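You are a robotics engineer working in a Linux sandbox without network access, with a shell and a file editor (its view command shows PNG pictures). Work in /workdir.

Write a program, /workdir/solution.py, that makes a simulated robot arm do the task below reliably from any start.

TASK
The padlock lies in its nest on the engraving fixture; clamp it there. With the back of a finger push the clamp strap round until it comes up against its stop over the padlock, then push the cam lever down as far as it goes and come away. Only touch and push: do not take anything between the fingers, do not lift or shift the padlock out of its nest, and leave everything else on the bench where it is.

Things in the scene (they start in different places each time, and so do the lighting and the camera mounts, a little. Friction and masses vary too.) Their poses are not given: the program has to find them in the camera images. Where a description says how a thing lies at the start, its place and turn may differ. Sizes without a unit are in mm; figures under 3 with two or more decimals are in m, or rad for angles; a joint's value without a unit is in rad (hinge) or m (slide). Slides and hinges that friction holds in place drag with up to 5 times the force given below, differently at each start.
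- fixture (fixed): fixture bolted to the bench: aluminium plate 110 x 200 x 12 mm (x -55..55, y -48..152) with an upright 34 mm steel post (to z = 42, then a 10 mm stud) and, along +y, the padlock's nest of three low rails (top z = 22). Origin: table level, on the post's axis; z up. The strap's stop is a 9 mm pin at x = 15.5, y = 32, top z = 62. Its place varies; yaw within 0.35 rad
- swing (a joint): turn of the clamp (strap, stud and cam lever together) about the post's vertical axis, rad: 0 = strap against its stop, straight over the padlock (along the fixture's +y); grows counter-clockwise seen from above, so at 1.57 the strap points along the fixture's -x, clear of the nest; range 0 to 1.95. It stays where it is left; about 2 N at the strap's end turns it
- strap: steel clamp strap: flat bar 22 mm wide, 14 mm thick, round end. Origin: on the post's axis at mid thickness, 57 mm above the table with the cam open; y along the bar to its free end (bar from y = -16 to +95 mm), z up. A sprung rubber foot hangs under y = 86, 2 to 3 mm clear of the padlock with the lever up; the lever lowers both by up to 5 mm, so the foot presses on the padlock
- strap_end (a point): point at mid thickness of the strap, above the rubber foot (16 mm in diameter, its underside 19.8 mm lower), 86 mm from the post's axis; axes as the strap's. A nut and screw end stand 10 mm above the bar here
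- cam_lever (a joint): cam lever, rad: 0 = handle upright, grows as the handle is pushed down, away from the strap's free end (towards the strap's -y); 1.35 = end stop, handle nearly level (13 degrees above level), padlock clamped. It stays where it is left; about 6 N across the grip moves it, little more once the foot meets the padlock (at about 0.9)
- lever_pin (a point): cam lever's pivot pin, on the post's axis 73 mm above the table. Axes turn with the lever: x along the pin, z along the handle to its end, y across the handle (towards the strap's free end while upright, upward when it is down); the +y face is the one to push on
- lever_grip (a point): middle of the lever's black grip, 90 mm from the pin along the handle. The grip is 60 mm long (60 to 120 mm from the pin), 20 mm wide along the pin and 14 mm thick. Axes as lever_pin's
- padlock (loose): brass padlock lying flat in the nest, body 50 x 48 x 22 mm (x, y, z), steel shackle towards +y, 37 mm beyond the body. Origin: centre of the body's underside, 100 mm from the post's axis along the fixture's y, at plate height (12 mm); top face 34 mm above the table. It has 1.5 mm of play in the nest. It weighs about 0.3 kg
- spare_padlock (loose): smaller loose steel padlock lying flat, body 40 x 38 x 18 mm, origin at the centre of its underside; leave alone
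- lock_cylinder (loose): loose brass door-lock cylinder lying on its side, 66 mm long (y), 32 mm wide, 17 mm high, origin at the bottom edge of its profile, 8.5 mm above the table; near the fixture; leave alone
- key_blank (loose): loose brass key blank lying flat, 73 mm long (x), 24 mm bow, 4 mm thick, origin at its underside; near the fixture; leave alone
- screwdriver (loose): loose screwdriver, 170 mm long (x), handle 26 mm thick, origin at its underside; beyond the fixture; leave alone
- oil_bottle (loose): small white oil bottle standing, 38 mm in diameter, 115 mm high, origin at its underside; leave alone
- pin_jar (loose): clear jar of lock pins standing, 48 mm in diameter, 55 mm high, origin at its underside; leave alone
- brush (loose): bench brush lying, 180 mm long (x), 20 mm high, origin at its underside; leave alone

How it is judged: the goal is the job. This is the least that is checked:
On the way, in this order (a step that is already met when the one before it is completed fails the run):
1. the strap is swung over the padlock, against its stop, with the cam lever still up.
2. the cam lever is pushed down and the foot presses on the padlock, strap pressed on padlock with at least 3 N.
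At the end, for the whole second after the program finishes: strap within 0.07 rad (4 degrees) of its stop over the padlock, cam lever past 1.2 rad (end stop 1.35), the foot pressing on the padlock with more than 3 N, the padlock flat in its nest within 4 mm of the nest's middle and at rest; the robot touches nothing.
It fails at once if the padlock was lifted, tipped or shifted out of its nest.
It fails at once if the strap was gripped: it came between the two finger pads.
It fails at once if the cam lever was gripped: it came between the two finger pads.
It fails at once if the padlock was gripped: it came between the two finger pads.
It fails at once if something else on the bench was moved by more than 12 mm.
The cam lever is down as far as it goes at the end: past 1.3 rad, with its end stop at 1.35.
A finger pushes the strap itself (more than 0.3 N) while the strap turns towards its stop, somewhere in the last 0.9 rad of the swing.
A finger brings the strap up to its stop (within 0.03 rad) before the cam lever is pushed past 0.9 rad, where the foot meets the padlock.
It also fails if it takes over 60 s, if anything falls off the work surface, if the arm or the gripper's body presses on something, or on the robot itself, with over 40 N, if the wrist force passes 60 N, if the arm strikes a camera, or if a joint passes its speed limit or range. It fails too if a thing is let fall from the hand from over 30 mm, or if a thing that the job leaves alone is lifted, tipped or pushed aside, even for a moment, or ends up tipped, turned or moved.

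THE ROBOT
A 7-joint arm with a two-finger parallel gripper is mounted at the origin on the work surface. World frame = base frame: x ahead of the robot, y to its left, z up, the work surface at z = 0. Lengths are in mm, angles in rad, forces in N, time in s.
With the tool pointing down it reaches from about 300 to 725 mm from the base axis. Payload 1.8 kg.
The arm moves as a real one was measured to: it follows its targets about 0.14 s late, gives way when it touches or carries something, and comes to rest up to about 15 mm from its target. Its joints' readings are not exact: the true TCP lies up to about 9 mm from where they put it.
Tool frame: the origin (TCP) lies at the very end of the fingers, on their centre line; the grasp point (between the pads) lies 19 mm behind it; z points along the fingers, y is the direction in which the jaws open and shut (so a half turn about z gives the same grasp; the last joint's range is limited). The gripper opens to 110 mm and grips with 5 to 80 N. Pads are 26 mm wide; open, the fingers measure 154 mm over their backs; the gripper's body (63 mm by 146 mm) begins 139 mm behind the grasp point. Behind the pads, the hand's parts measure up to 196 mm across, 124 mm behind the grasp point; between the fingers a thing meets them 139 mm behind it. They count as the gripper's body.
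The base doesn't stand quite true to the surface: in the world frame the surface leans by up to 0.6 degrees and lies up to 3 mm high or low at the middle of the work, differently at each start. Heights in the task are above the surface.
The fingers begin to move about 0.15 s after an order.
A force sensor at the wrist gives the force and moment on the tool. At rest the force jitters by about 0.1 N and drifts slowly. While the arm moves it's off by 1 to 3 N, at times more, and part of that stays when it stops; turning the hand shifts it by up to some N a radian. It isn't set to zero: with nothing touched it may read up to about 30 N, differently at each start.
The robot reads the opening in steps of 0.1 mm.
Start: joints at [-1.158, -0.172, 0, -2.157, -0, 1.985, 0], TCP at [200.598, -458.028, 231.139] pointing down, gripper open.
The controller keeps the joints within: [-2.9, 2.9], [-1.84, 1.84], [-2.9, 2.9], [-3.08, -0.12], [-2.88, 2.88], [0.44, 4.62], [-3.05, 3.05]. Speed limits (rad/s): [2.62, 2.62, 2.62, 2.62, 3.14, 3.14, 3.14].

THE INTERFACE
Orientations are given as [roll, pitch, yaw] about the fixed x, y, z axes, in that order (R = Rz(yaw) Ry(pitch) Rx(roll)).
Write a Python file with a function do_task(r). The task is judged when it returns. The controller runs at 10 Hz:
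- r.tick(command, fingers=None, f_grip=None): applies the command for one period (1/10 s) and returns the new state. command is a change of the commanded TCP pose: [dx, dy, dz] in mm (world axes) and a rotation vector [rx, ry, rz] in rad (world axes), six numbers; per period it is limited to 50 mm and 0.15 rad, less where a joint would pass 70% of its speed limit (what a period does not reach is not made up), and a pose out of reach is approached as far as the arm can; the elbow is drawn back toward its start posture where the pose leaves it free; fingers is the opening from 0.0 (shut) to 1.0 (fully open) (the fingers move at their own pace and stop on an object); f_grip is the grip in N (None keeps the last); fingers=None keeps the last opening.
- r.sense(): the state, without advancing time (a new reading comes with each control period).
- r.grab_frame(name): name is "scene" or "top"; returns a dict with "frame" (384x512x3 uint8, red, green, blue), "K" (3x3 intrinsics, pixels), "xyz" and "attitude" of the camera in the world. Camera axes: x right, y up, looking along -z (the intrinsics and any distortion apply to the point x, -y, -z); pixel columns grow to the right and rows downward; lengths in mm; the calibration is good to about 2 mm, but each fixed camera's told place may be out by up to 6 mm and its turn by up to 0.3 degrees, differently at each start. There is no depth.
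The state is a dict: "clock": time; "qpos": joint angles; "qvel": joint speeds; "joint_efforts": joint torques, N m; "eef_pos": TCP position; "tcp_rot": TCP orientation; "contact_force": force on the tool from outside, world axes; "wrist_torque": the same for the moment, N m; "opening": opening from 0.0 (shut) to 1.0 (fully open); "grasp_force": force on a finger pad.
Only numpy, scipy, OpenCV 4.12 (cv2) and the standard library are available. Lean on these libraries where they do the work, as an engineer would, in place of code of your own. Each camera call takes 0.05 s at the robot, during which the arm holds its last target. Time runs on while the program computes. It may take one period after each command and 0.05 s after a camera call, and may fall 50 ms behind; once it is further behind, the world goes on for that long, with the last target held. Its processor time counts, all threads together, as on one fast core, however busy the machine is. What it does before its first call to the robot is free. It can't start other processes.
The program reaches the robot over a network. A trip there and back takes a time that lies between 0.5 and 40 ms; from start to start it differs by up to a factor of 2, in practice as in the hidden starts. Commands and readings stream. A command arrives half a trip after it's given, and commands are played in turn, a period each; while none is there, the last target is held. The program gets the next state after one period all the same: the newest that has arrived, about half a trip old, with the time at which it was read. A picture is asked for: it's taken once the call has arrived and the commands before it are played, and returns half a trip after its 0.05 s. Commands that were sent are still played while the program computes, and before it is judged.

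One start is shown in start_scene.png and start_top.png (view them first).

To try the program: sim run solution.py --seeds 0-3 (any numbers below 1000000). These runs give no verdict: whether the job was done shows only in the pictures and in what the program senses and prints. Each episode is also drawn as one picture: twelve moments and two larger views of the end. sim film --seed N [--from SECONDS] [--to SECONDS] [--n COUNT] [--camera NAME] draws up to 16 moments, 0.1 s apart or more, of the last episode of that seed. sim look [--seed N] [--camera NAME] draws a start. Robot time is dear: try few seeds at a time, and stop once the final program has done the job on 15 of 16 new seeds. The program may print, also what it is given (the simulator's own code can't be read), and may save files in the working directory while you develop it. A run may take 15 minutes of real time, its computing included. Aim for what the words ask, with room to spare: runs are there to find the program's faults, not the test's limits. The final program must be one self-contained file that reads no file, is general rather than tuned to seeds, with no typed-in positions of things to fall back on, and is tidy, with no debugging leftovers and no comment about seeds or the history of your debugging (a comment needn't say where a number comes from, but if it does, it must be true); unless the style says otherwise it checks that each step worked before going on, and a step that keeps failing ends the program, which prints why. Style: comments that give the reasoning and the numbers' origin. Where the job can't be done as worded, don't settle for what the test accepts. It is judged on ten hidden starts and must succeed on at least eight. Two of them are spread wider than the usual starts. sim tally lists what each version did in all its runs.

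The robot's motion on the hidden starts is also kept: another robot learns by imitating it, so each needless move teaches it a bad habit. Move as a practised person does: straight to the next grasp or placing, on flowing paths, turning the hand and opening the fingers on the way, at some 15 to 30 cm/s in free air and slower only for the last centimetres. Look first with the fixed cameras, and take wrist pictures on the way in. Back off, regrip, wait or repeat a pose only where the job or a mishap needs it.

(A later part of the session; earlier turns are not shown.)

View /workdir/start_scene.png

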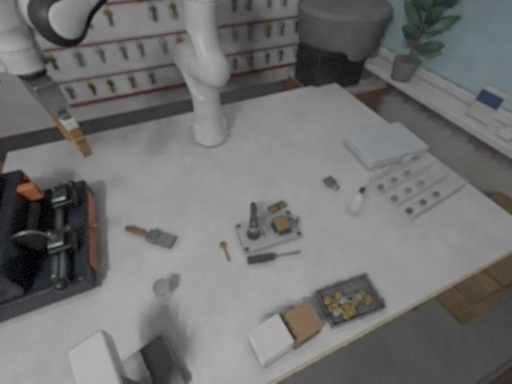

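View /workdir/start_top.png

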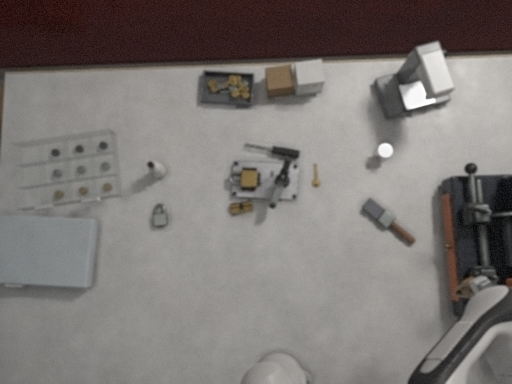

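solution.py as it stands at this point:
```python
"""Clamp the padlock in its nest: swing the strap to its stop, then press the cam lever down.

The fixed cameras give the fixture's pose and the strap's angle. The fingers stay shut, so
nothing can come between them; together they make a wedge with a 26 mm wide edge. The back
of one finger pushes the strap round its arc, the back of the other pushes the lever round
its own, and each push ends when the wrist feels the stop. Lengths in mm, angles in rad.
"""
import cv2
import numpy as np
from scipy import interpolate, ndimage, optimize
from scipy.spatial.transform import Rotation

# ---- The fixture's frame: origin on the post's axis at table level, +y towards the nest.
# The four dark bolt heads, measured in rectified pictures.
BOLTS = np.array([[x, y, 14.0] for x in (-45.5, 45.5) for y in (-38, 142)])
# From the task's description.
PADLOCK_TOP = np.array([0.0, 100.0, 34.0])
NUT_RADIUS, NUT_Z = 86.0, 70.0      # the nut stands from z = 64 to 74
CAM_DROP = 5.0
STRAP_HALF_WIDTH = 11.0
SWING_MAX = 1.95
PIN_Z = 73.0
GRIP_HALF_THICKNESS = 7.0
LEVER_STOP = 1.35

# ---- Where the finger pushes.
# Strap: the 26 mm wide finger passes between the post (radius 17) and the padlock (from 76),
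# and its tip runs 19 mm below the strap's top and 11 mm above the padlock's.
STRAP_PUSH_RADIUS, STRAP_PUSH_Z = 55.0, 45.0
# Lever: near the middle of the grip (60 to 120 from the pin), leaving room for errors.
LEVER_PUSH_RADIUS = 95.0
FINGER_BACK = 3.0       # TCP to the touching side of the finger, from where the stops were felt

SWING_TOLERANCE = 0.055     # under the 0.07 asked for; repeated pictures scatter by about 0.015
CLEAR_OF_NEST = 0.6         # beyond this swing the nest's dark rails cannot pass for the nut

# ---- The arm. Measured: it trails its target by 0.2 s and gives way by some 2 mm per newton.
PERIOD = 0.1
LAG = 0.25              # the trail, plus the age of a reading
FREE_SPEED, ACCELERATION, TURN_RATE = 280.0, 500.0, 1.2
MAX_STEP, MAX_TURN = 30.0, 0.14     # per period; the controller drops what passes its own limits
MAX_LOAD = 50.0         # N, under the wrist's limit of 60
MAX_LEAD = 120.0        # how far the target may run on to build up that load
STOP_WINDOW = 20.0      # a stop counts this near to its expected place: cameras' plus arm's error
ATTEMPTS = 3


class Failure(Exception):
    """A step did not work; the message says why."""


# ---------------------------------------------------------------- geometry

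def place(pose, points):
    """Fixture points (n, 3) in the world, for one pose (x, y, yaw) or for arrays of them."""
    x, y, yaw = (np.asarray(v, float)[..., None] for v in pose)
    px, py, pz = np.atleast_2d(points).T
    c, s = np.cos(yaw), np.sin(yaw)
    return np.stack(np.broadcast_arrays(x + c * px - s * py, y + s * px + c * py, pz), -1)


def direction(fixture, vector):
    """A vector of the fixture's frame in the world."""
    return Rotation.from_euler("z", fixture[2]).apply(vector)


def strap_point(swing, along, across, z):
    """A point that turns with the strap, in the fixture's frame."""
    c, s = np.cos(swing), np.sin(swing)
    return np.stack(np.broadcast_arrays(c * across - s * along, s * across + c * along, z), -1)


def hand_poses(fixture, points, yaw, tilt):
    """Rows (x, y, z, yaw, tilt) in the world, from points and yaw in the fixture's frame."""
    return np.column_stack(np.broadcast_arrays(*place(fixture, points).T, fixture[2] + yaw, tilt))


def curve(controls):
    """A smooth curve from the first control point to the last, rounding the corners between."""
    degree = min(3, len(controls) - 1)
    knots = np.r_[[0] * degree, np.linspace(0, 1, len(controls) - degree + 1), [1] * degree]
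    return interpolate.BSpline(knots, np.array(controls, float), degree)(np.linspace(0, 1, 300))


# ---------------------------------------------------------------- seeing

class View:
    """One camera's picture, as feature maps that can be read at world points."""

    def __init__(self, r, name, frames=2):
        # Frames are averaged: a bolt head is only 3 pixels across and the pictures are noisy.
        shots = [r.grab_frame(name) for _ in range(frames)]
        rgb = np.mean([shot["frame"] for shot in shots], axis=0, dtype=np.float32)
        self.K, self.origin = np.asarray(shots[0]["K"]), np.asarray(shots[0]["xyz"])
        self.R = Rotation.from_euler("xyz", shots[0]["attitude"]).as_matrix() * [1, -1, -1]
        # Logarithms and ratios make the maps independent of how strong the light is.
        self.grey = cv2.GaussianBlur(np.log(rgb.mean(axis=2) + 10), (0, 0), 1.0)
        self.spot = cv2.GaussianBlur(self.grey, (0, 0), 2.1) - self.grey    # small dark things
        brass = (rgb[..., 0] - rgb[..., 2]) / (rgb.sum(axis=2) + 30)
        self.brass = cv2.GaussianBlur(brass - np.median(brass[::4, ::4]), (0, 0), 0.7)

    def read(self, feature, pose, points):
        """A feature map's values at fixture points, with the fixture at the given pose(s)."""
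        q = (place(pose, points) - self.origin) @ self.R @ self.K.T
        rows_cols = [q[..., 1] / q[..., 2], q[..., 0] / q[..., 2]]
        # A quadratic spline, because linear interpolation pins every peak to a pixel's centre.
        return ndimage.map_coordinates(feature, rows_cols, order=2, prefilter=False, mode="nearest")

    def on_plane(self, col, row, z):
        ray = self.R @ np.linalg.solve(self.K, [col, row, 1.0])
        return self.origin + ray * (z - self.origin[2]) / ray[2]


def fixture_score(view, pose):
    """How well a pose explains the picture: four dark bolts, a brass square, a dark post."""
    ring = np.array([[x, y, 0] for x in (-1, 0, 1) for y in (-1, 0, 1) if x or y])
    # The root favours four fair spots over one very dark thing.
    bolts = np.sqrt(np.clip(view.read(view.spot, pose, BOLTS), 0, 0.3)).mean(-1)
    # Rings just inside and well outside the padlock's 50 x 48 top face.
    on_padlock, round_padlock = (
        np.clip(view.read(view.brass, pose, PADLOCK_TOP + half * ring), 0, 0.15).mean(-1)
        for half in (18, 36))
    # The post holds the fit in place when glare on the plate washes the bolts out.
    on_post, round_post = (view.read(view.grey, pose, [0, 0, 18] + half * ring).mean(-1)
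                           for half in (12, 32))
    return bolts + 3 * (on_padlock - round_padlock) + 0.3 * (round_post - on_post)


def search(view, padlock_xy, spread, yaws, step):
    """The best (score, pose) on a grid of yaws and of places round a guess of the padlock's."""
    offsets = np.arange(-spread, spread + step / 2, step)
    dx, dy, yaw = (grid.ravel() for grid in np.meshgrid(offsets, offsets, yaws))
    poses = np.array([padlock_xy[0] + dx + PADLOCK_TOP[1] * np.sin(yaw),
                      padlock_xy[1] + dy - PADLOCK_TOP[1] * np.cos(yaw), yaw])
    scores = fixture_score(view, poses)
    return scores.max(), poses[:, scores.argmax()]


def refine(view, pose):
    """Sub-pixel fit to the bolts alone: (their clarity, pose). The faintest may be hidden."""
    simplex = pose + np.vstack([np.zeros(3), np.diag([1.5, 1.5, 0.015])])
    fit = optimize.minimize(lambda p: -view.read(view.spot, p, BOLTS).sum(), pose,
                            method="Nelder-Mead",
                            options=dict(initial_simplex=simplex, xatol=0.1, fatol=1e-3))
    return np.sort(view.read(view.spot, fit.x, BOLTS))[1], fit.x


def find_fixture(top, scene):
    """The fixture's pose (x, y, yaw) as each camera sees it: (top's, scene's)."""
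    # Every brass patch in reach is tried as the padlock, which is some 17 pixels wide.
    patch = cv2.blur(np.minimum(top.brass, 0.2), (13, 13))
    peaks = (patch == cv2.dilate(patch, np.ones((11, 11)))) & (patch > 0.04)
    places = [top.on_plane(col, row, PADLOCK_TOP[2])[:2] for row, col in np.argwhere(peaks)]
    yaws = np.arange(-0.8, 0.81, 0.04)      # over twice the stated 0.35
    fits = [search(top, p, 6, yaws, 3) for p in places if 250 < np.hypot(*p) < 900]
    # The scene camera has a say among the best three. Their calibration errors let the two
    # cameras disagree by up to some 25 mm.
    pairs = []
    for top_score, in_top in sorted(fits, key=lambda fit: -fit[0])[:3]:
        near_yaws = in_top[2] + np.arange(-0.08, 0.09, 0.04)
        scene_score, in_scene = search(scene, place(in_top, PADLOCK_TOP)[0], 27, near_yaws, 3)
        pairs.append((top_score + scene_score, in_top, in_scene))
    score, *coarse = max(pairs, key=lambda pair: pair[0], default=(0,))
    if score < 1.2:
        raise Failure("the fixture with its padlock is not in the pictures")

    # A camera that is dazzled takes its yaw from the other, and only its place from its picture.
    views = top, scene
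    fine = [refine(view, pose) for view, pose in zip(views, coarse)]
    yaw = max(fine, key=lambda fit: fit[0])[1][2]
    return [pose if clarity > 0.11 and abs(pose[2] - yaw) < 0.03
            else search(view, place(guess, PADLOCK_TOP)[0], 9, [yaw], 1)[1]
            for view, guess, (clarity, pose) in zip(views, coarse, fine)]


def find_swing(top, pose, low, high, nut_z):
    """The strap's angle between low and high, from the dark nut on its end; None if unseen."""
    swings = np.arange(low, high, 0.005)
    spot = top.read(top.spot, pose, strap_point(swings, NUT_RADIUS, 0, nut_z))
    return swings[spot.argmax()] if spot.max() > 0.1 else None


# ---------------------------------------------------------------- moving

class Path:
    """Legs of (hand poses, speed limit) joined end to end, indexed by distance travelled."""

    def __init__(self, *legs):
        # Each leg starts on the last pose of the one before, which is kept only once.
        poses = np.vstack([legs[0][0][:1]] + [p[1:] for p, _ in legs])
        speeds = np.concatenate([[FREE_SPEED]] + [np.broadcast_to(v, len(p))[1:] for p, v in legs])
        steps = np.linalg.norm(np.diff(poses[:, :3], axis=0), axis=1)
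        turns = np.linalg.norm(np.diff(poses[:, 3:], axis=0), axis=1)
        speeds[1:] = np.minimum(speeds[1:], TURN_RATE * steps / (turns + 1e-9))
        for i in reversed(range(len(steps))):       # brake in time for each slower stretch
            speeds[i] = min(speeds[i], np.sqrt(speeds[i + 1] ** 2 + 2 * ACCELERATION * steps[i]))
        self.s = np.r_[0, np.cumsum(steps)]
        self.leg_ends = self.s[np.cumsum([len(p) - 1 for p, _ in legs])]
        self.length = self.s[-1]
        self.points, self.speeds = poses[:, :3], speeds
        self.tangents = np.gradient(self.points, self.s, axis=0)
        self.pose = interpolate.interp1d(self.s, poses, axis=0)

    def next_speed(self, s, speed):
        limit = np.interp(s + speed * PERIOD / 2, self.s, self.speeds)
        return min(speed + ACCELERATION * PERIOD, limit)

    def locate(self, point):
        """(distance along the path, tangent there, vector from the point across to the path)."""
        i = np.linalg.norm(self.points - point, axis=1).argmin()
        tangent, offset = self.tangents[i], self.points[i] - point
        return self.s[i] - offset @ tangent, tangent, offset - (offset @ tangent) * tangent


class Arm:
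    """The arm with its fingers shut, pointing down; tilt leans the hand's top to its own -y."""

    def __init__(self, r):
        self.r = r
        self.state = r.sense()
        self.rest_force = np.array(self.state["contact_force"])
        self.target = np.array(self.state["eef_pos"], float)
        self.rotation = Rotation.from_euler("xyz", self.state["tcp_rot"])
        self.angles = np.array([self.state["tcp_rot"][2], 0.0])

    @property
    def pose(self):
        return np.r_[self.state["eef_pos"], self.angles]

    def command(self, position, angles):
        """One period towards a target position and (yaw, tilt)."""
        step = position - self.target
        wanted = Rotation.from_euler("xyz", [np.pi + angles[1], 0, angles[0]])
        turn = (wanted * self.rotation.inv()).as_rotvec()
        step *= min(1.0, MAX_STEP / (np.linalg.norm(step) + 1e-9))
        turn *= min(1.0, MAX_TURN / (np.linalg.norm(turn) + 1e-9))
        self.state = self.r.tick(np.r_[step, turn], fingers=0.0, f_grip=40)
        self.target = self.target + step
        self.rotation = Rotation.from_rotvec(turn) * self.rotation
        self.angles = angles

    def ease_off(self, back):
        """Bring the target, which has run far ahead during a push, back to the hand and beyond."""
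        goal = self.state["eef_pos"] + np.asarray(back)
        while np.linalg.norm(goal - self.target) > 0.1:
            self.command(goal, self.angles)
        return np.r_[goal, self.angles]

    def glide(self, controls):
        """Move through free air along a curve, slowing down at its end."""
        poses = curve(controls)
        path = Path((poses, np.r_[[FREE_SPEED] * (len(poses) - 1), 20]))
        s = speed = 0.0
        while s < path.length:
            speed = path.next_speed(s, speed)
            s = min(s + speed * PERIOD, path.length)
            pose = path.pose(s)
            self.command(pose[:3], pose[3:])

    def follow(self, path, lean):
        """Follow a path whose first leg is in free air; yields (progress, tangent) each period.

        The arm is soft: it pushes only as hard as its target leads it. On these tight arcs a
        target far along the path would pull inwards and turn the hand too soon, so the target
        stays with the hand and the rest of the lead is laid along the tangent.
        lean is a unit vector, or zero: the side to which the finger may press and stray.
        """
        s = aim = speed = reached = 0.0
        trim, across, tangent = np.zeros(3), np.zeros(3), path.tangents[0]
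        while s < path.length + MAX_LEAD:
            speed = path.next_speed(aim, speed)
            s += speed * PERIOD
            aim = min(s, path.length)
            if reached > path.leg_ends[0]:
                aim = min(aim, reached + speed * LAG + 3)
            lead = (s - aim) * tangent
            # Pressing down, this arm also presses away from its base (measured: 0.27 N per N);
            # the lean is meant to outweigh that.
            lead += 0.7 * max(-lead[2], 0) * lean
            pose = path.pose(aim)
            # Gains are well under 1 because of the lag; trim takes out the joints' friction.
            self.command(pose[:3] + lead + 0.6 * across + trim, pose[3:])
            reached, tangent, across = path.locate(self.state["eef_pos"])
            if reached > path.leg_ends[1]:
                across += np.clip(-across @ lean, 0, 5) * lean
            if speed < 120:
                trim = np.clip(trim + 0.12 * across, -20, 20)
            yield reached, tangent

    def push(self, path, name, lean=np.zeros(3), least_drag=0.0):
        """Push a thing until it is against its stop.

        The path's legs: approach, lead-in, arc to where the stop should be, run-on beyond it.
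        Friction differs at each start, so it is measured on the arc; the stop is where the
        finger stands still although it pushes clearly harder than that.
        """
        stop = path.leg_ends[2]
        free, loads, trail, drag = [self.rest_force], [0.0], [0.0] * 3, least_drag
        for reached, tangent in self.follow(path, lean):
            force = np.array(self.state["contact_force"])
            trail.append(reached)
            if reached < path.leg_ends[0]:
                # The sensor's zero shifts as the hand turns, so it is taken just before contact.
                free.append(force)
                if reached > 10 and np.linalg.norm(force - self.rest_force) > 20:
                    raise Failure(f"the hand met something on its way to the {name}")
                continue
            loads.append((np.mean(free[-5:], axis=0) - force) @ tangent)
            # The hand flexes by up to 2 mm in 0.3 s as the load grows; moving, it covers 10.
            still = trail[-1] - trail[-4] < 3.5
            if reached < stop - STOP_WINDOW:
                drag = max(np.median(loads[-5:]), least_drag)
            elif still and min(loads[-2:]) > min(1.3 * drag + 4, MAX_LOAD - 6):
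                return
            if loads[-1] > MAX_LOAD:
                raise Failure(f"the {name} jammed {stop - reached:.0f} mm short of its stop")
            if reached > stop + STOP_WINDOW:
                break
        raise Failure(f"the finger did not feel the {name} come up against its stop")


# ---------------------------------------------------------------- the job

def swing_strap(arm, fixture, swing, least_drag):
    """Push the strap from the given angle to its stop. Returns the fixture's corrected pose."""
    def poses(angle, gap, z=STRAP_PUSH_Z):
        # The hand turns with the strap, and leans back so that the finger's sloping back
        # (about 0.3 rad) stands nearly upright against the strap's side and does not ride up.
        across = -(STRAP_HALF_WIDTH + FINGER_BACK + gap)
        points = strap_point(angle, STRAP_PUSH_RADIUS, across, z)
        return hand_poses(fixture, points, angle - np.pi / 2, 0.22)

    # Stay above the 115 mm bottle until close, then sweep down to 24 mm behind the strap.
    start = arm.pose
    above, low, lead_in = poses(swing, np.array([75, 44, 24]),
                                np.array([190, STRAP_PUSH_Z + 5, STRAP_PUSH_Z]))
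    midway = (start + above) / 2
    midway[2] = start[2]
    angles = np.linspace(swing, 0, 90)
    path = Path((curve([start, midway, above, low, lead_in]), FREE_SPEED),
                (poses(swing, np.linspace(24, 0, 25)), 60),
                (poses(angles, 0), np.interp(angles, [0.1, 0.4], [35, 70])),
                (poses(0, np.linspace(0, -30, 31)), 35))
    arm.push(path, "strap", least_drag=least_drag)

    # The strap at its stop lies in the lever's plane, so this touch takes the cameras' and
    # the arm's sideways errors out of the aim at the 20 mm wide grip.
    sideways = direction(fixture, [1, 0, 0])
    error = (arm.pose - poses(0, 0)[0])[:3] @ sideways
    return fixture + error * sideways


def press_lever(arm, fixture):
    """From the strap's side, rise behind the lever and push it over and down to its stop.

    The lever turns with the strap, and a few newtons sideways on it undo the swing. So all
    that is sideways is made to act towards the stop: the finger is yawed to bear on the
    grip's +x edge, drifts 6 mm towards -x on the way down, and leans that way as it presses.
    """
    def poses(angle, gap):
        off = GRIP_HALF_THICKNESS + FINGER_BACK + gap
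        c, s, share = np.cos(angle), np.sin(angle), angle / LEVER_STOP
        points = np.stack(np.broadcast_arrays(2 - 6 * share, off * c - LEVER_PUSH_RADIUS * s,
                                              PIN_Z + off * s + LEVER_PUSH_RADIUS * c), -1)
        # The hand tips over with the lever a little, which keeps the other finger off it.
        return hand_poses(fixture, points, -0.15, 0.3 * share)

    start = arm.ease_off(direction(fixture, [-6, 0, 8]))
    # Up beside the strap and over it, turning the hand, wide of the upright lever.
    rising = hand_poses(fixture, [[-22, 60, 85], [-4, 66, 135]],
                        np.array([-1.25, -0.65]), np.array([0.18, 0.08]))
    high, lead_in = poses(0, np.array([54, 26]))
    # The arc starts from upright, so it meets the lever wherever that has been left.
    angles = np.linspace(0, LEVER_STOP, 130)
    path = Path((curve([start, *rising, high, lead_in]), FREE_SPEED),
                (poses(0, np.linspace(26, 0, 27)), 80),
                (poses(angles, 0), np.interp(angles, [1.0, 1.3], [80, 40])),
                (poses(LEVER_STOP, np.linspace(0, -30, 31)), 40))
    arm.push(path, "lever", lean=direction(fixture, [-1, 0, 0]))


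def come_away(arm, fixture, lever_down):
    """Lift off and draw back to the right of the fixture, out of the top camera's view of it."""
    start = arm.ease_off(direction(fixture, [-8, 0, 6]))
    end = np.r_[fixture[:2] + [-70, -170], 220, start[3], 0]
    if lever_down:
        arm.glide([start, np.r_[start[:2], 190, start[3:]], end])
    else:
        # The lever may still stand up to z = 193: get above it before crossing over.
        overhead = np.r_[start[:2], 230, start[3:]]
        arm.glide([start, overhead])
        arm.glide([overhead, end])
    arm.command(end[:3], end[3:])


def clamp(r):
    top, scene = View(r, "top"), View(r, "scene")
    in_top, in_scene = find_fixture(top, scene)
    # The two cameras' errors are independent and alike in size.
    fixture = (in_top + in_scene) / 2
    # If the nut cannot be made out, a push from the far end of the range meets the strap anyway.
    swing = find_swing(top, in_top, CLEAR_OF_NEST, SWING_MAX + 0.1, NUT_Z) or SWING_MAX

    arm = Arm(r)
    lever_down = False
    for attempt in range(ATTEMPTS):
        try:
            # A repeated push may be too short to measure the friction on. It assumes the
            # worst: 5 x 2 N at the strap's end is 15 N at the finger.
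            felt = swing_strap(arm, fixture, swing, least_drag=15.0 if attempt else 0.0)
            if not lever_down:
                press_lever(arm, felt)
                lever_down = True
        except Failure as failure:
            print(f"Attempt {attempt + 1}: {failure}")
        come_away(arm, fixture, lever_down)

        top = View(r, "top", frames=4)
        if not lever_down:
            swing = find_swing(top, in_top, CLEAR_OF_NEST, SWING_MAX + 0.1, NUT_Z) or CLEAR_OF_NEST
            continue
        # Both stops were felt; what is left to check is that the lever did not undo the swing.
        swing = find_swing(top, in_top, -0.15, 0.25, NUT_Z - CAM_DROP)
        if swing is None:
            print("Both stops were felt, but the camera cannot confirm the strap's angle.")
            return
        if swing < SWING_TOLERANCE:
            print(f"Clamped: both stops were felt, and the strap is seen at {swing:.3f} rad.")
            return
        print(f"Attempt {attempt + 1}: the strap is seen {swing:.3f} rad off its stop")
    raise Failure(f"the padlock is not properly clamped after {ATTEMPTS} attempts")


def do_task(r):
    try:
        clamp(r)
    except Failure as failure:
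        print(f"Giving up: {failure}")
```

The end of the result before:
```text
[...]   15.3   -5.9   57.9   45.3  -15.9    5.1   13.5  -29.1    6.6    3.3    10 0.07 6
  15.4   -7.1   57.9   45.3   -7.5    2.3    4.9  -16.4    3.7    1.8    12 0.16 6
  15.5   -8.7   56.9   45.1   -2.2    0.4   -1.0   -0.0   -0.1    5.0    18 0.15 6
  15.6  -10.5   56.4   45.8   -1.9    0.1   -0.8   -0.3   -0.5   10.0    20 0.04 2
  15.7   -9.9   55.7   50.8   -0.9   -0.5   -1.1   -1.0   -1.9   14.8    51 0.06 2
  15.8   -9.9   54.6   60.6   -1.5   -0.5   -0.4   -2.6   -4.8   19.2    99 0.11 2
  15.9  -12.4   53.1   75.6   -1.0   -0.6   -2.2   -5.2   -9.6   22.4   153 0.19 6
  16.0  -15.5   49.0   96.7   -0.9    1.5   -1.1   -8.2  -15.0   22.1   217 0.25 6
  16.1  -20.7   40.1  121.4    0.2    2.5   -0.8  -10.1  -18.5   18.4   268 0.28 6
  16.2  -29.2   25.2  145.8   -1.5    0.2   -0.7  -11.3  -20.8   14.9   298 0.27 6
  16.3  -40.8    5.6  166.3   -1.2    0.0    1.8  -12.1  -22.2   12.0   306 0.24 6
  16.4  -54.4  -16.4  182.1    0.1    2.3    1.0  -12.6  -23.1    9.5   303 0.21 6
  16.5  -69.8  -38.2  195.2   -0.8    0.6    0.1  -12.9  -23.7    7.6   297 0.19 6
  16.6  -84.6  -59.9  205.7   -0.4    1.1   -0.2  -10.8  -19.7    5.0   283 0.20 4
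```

```bash
cd /workdir; sim run solution.py --seeds 100-107
```

```text
seed 100: ran (13.1 s)
  peaks (forces smoothed over 0.04 s; joint_speed as a share of its limit): {'wrist_N': 13.07, 'joint_speed': 0.63}
  printed:
    Clamped: both stops were felt, and the strap is seen at -0.005 rad.
seed 101: ran (12.66 s)
  peaks (forces smoothed over 0.04 s; joint_speed as a share of its limit): {'wrist_N': 21.64, 'joint_speed': 0.55}
  printed:
    Clamped: both stops were felt, and the strap is seen at 0.000 rad.
seed 102: ran (13.62 s)
  peaks (forces smoothed over 0.04 s; joint_speed as a share of its limit): {'wrist_N': 20.76, 'joint_speed': 0.55}
  printed:
    Clamped: both stops were felt, and the strap is seen at 0.015 rad.
seed 103: ran (13.27 s, 0.07 s of it while the program computed)
  peaks (forces smoothed over 0.04 s; joint_speed as a share of its limit): {'wrist_N': 17.75, 'joint_speed': 0.55}
  printed:
    Clamped: both stops were felt, and the strap is seen at 0.000 rad.
seed 104: ran (13.25 s, 0.14 s of it while the program computed)
  peaks (forces smoothed over 0.04 s; joint_speed as a share of its limit): {'wrist_N': 23.68, 'joint_speed': 0.51}
  printed:
    Clamped: both stops were felt, and the strap is seen at 0.000 rad.
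seed 105: ran (12.8 s)
  peaks (forces smoothed over 0.04 s; joint_speed as a share of its limit): {'wrist_N': 15.5, 'joint_speed': 0.67}
  printed:
    Clamped: both stops were felt, and the strap is seen at 0.030 rad.
seed 106: ran (13.48 s, 0.07 s of it while the program computed)
  peaks (forces smoothed over 0.04 s; joint_speed as a share of its limit): {'wrist_N': 13.34, 'joint_speed': 0.6}
  printed:
    Clamped: both stops were felt, and the strap is seen at 0.000 rad.
seed 107: ran (13.1 s)
  peaks (forces smoothed over 0.04 s; joint_speed as a share of its limit): {'wrist_N': 19.12, 'joint_speed': 0.59}
  printed:
    Clamped: both stops were felt, and the strap is seen at 0.000 rad.
seed 100 drawn, picture: /workdir/pics/film_74_100.png
seed 101 drawn, picture: /workdir/pics/film_74_101.png
seed 102 drawn, picture: /workdir/pics/film_74_102.png
seed 103 drawn, picture: /workdir/pics/film_74_103.png
seed 104 drawn, picture: /workdir/pics/film_74_104.png
seed 105 drawn, picture: /workdir/pics/film_74_105.png
seed 106 drawn, picture: /workdir/pics/film_74_106.png
seed 107 drawn, picture: /workdir/pics/film_74_107.png
8 run
```

```bash
cd /workdir; sim run solution.py --seeds 108-115 | grep -v drawn; sim tally; python3 -c "
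import cv2,glob,numpy as np
for n,rg in(('a',range(100,108)),('b',range(108,116))):
    o=[]
    for s in rg:
        im=cv2.imread(glob.glob(f'pics/film_*_{s}.png')[0])[675:]
        o.append(cv2.resize(np.hstack([im[115:285,160:420],im[185:355,820:1060]]),None,fx=2,fy=2,interpolation=cv2.INTER_CUBIC))
    cv2.imwrite(f'end_{n}.png',np.vstack([np.hstack(o[i:i+2]) for i in range(0,8,2)]))
"
```

View /workdir/end_a.png

View /workdir/end_b.png

```text
seed 108: ran (12.89 s)
  peaks (forces smoothed over 0.04 s; joint_speed as a share of its limit): {'wrist_N': 19.79, 'joint_speed': 0.57}
  printed:
    Clamped: both stops were felt, and the strap is seen at 0.025 rad.
seed 109: ran (13.41 s)
  peaks (forces smoothed over 0.04 s; joint_speed as a share of its limit): {'wrist_N': 19.47, 'joint_speed': 0.53}
  printed:
    Clamped: both stops were felt, and the strap is seen at 0.005 rad.
seed 110: ran (12.5 s)
  peaks (forces smoothed over 0.04 s; joint_speed as a share of its limit): {'wrist_N': 12.61, 'joint_speed': 0.64}
  printed:
    Clamped: both stops were felt, and the strap is seen at 0.015 rad.
seed 111: ran (13.25 s, 0.08 s of it while the program computed)
  peaks (forces smoothed over 0.04 s; joint_speed as a share of its limit): {'wrist_N': 19.08, 'joint_speed': 0.64}
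  printed:
    Clamped: both stops were felt, and the strap is seen at -0.005 rad.
seed 112: ran (12.84 s)
  peaks (forces smoothed over 0.04 s; joint_speed as a share of its limit): {'wrist_N': 19.52, 'joint_speed': 0.5}
  printed:
    Clamped: both stops were felt, and the strap is seen at 0.030 rad.
seed 113: ran (13.24 s)
  peaks (forces smoothed over 0.04 s; joint_speed as a share of its limit): {'wrist_N': 23.57, 'joint_speed': 0.59}
  printed:
    Clamped: both stops were felt, and the strap is seen at 0.005 rad.
seed 114: ran (13.26 s)
  peaks (forces smoothed over 0.04 s; joint_speed as a share of its limit): {'wrist_N': 20.94, 'joint_speed': 0.56}
  printed:
    Clamped: both stops were felt, and the strap is seen at 0.030 rad.
seed 115: ran (12.99 s)
  peaks (forces smoothed over 0.04 s; joint_speed as a share of its limit): {'wrist_N': 20.28, 'joint_speed': 0.58}
  printed:
    Clamped: both stops were felt, and the strap is seen at 0.030 rad.
8 run
version 1, grab.py: 16 runs, on seeds 0-15; peak wrist force 0 N, highest fall 0 mm, largest shift of a thing to be left alone 0 mm
version 2, probe.py: 1 runs, on seeds 0; peak wrist force 1 N, highest fall 0 mm, largest shift of a thing to be left alone 0 mm
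version 3, dev.py: 1 runs, on seeds 0; peak wrist force 15 N, highest fall 0 mm, largest shift of a thing to be left alone 0 mm
version 4, dev.py: 3 runs, on seeds 1-3; peak wrist force 20 N, highest fall 0 mm, largest shift of a thing to be left alone 0 mm
version 5, dev.py: 5 runs, on seeds 5-6,8-9,12; peak wrist force 32 N, highest fall 0 mm, largest shift of a thing to be left alone 0 mm
version 6, grab.py: 32 runs, on seeds 16-47; peak wrist force 0 N, highest fall 0 mm, largest shift of a thing to be left alone 0 mm
version 7, dev.py: 4 runs, on seeds 12,19,22,31; peak wrist force 24 N, highest fall 0 mm, largest shift of a thing to be left alone 0 mm
version 8, f1.py: 1 runs, on seeds 12; peak wrist force 15 N, highest fall 0 mm, largest shift of a thing to be left alone 0 mm
version 9, f2.py: 1 runs, on seeds 20; peak wrist force 31 N, highest fall 0 mm, largest shift of a thing to be left alone 0 mm
version 10, f1.py: 1 runs, on seeds 9; peak wrist force 28 N, highest fall 0 mm, largest shift of a thing to be left alone 0 mm
version 11, f1.py: 1 runs, on seeds 9; peak wrist force 31 N, highest fall 0 mm, largest shift of a thing to be left alone 0 mm
version 12, solution.py as it stands: 16 runs, on seeds 100-115; peak wrist force 24 N, highest fall 0 mm, largest shift of a thing to be left alone 0 mm
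```

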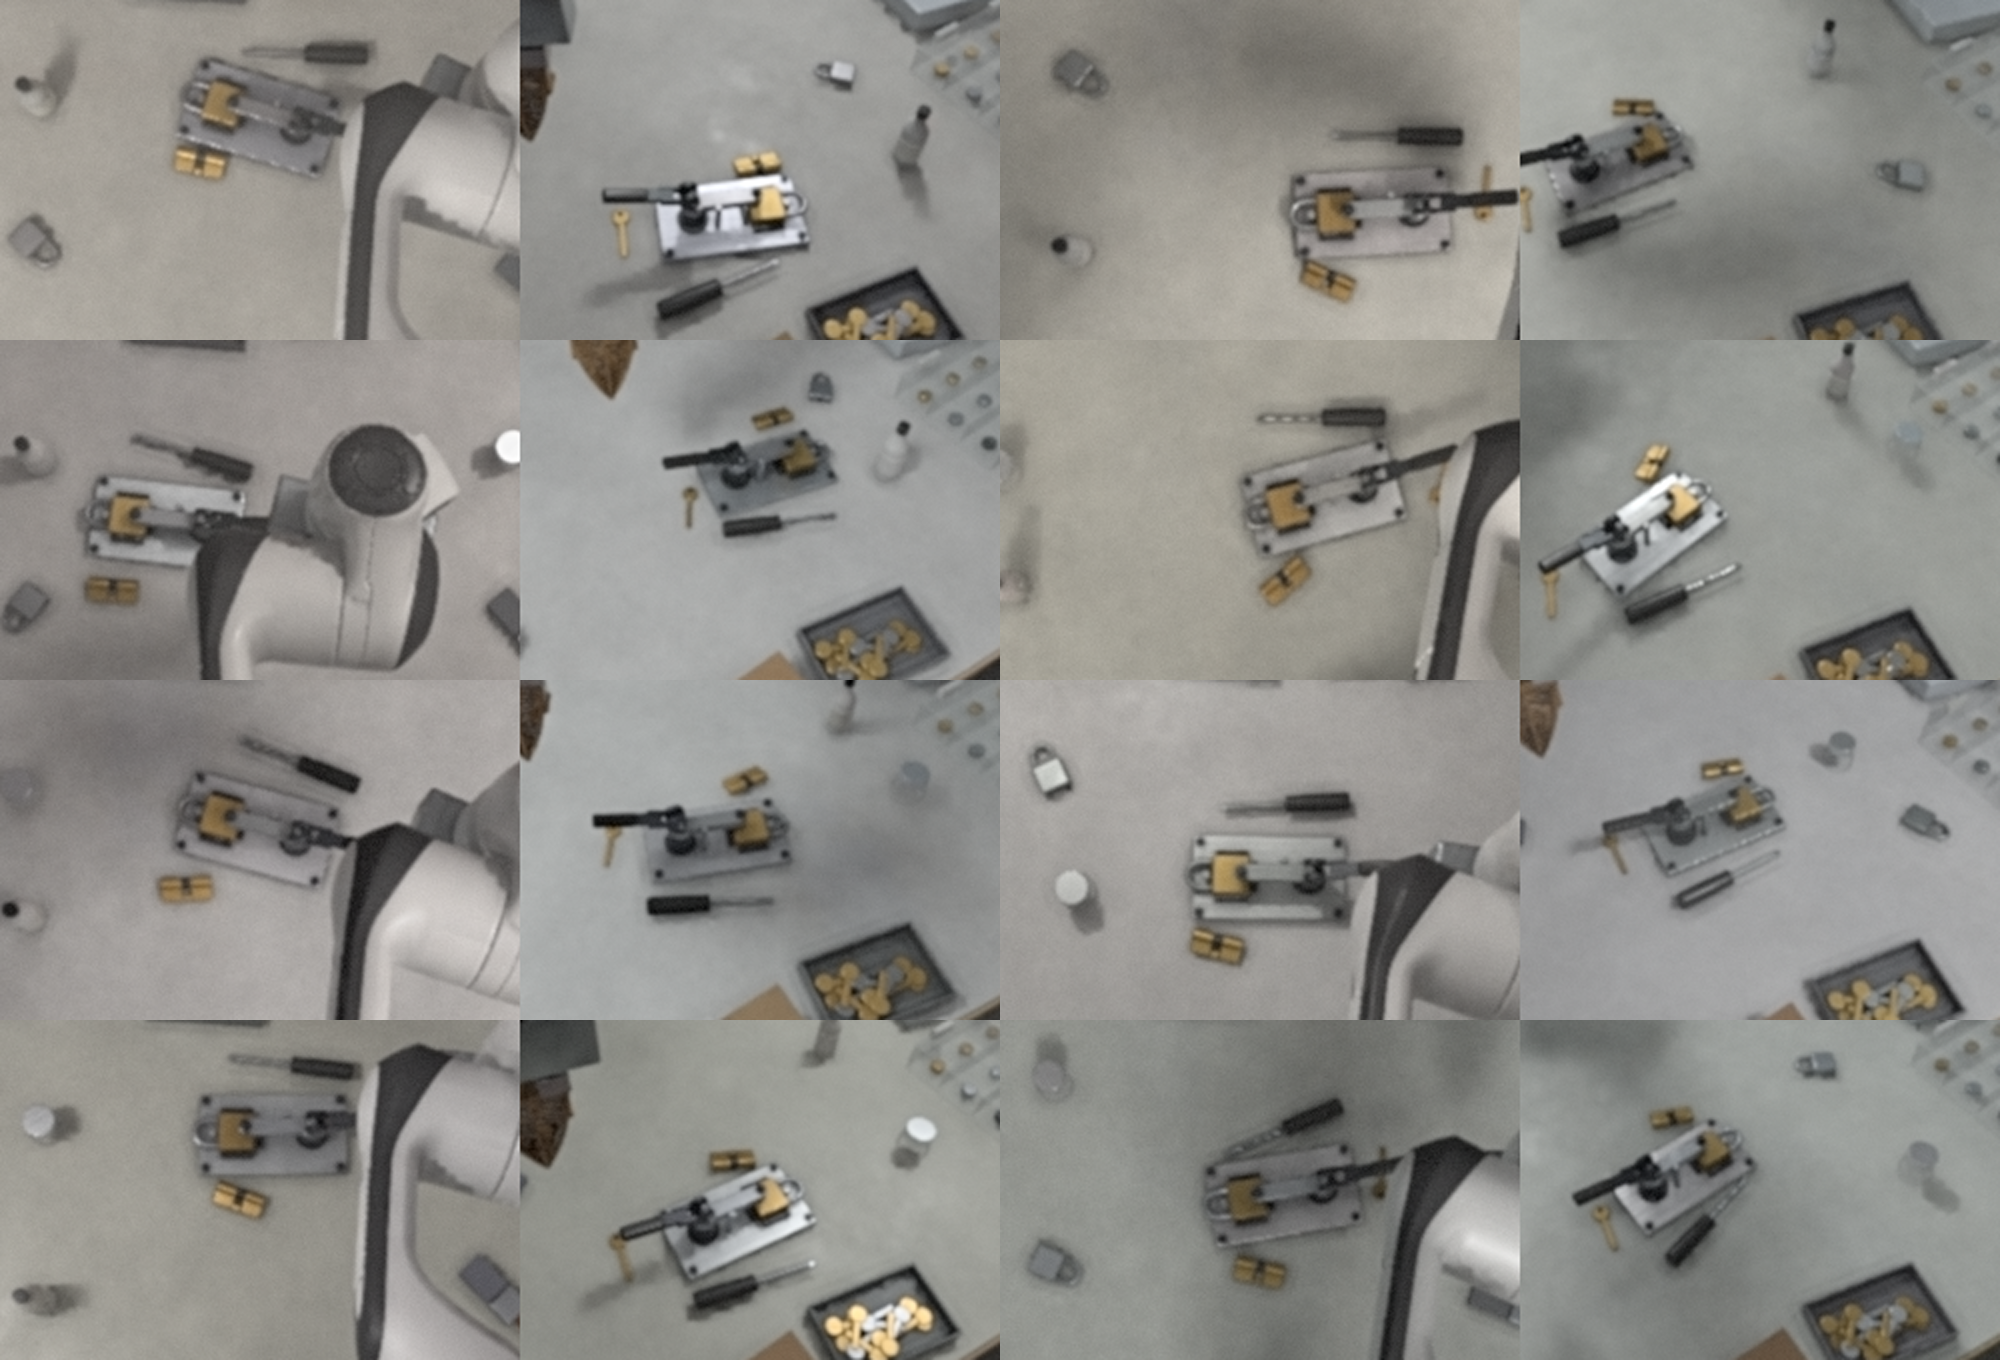

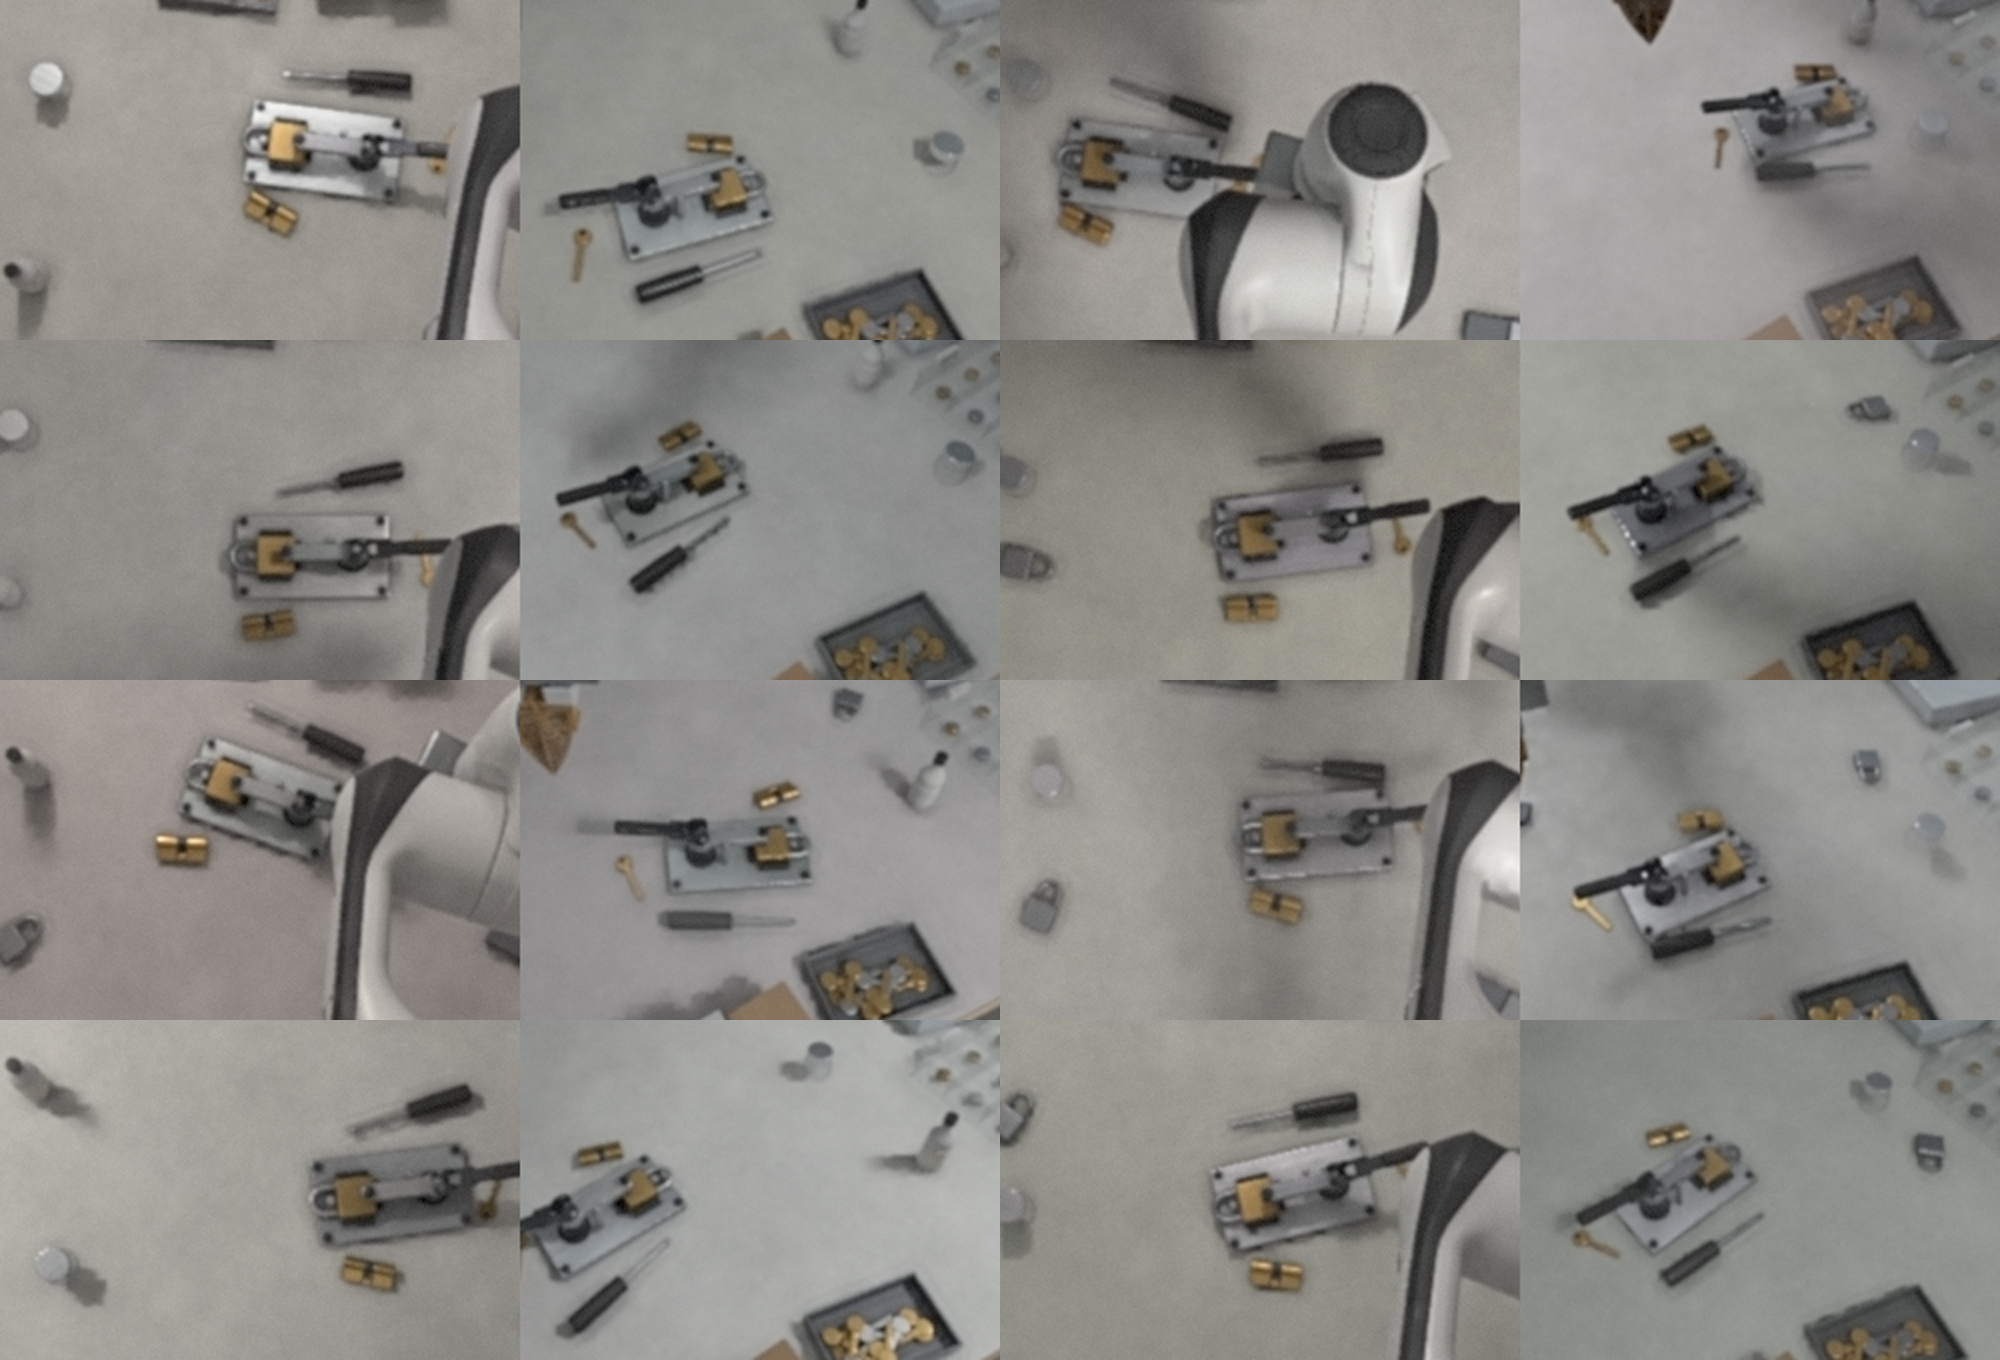

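```bash
cd /workdir; cp solution.py /tmp/prev.py; sed -i "s/repeated pictures scatter by about 0.015/the camera's readings scatter by 0.015/" solution.py; diff /tmp/prev.py solution.py; sed -n 1,50p solution.py; sed -n '/^def clamp/,$p' solution.py; sim run solution.py --seeds 116
```

```text
34c34
< SWING_TOLERANCE = 0.055     # under the 0.07 asked for; repeated pictures scatter by about 0.015
---
> SWING_TOLERANCE = 0.055     # under the 0.07 asked for; the camera's readings scatter by 0.015
"""Clamp the padlock in its nest: swing the strap to its stop, then press the cam lever down.

The fixed cameras give the fixture's pose and the strap's angle. The fingers stay shut, so
nothing can come between them; together they make a wedge with a 26 mm wide edge. The back
of one finger pushes the strap round its arc, the back of the other pushes the lever round
its own, and each push ends when the wrist feels the stop. Lengths in mm, angles in rad.
"""
import cv2
import numpy as np
from scipy import interpolate, ndimage, optimize
from scipy.spatial.transform import Rotation

# ---- The fixture's frame: origin on the post's axis at table level, +y towards the nest.
# The four dark bolt heads, measured in rectified pictures.
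BOLTS = np.array([[x, y, 14.0] for x in (-45.5, 45.5) for y in (-38, 142)])
# From the task's description.
PADLOCK_TOP = np.array([0.0, 100.0, 34.0])
NUT_RADIUS, NUT_Z = 86.0, 70.0      # the nut stands from z = 64 to 74
CAM_DROP = 5.0
STRAP_HALF_WIDTH = 11.0
SWING_MAX = 1.95
PIN_Z = 73.0
GRIP_HALF_THICKNESS = 7.0
LEVER_STOP = 1.35

# ---- Where the finger pushes.
# Strap: the 26 mm wide finger passes between the post (radius 17) and the padlock (from 76),
# and its tip runs 19 mm below the strap's top and 11 mm above the padlock's.
STRAP_PUSH_RADIUS, STRAP_PUSH_Z = 55.0, 45.0
# Lever: near the middle of the grip (60 to 120 from the pin), leaving room for errors.
LEVER_PUSH_RADIUS = 95.0
FINGER_BACK = 3.0       # TCP to the touching side of the finger, from where the stops were felt

SWING_TOLERANCE = 0.055     # under the 0.07 asked for; the camera's readings scatter by 0.015
CLEAR_OF_NEST = 0.6         # beyond this swing the nest's dark rails cannot pass for the nut

# ---- The arm. Measured: it trails its target by 0.2 s and gives way by some 2 mm per newton.
PERIOD = 0.1
LAG = 0.25              # the trail, plus the age of a reading
FREE_SPEED, ACCELERATION, TURN_RATE = 280.0, 500.0, 1.2
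MAX_STEP, MAX_TURN = 30.0, 0.14     # per period; the controller drops what passes its own limits
MAX_LOAD = 50.0         # N, under the wrist's limit of 60
MAX_LEAD = 120.0        # how far the target may run on to build up that load
STOP_WINDOW = 20.0      # a stop counts this near to its expected place: cameras' plus arm's error
ATTEMPTS = 3


class Failure(Exception):
    """A step did not work; the message says why."""

def clamp(r):
    top, scene = View(r, "top"), View(r, "scene")
    in_top, in_scene = find_fixture(top, scene)
    # The two cameras' errors are independent and alike in size.
    fixture = (in_top + in_scene) / 2
    # If the nut cannot be made out, a push from the far end of the range meets the strap anyway.
    swing = find_swing(top, in_top, CLEAR_OF_NEST, SWING_MAX + 0.1, NUT_Z) or SWING_MAX

    arm = Arm(r)
    lever_down = False
    for attempt in range(ATTEMPTS):
        try:
            # A repeated push may be too short to measure the friction on. It assumes the
            # worst: 5 x 2 N at the strap's end is 15 N at the finger.
            felt = swing_strap(arm, fixture, swing, least_drag=15.0 if attempt else 0.0)
            if not lever_down:
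                press_lever(arm, felt)
                lever_down = True
        except Failure as failure:
            print(f"Attempt {attempt + 1}: {failure}")
        come_away(arm, fixture, lever_down)

        top = View(r, "top", frames=4)
        if not lever_down:
            swing = find_swing(top, in_top, CLEAR_OF_NEST, SWING_MAX + 0.1, NUT_Z) or CLEAR_OF_NEST
            continue
        # Both stops were felt; what is left to check is that the lever did not undo the swing.
        swing = find_swing(top, in_top, -0.15, 0.25, NUT_Z - CAM_DROP)
        if swing is None:
            print("Both stops were felt, but the camera cannot confirm the strap's angle.")
            return
        if swing < SWING_TOLERANCE:
            print(f"Clamped: both stops were felt, and the strap is seen at {swing:.3f} rad.")
            return
        print(f"Attempt {attempt + 1}: the strap is seen {swing:.3f} rad off its stop")
    raise Failure(f"the padlock is not properly clamped after {ATTEMPTS} attempts")


def do_task(r):
    try:
        clamp(r)
    except Failure as failure:
        print(f"Giving up: {failure}")
seed 116: ran (13.32 s)
  peaks (forces smoothed over 0.04 s; joint_speed as a share of its limit): {'wrist_N': 16.1, 'joint_speed': 0.57}
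  printed:
    Clamped: both stops were felt, and the strap is seen at 0.000 rad.
seed 116 drawn, picture: /workdir/pics/film_83_116.png
1 run
```

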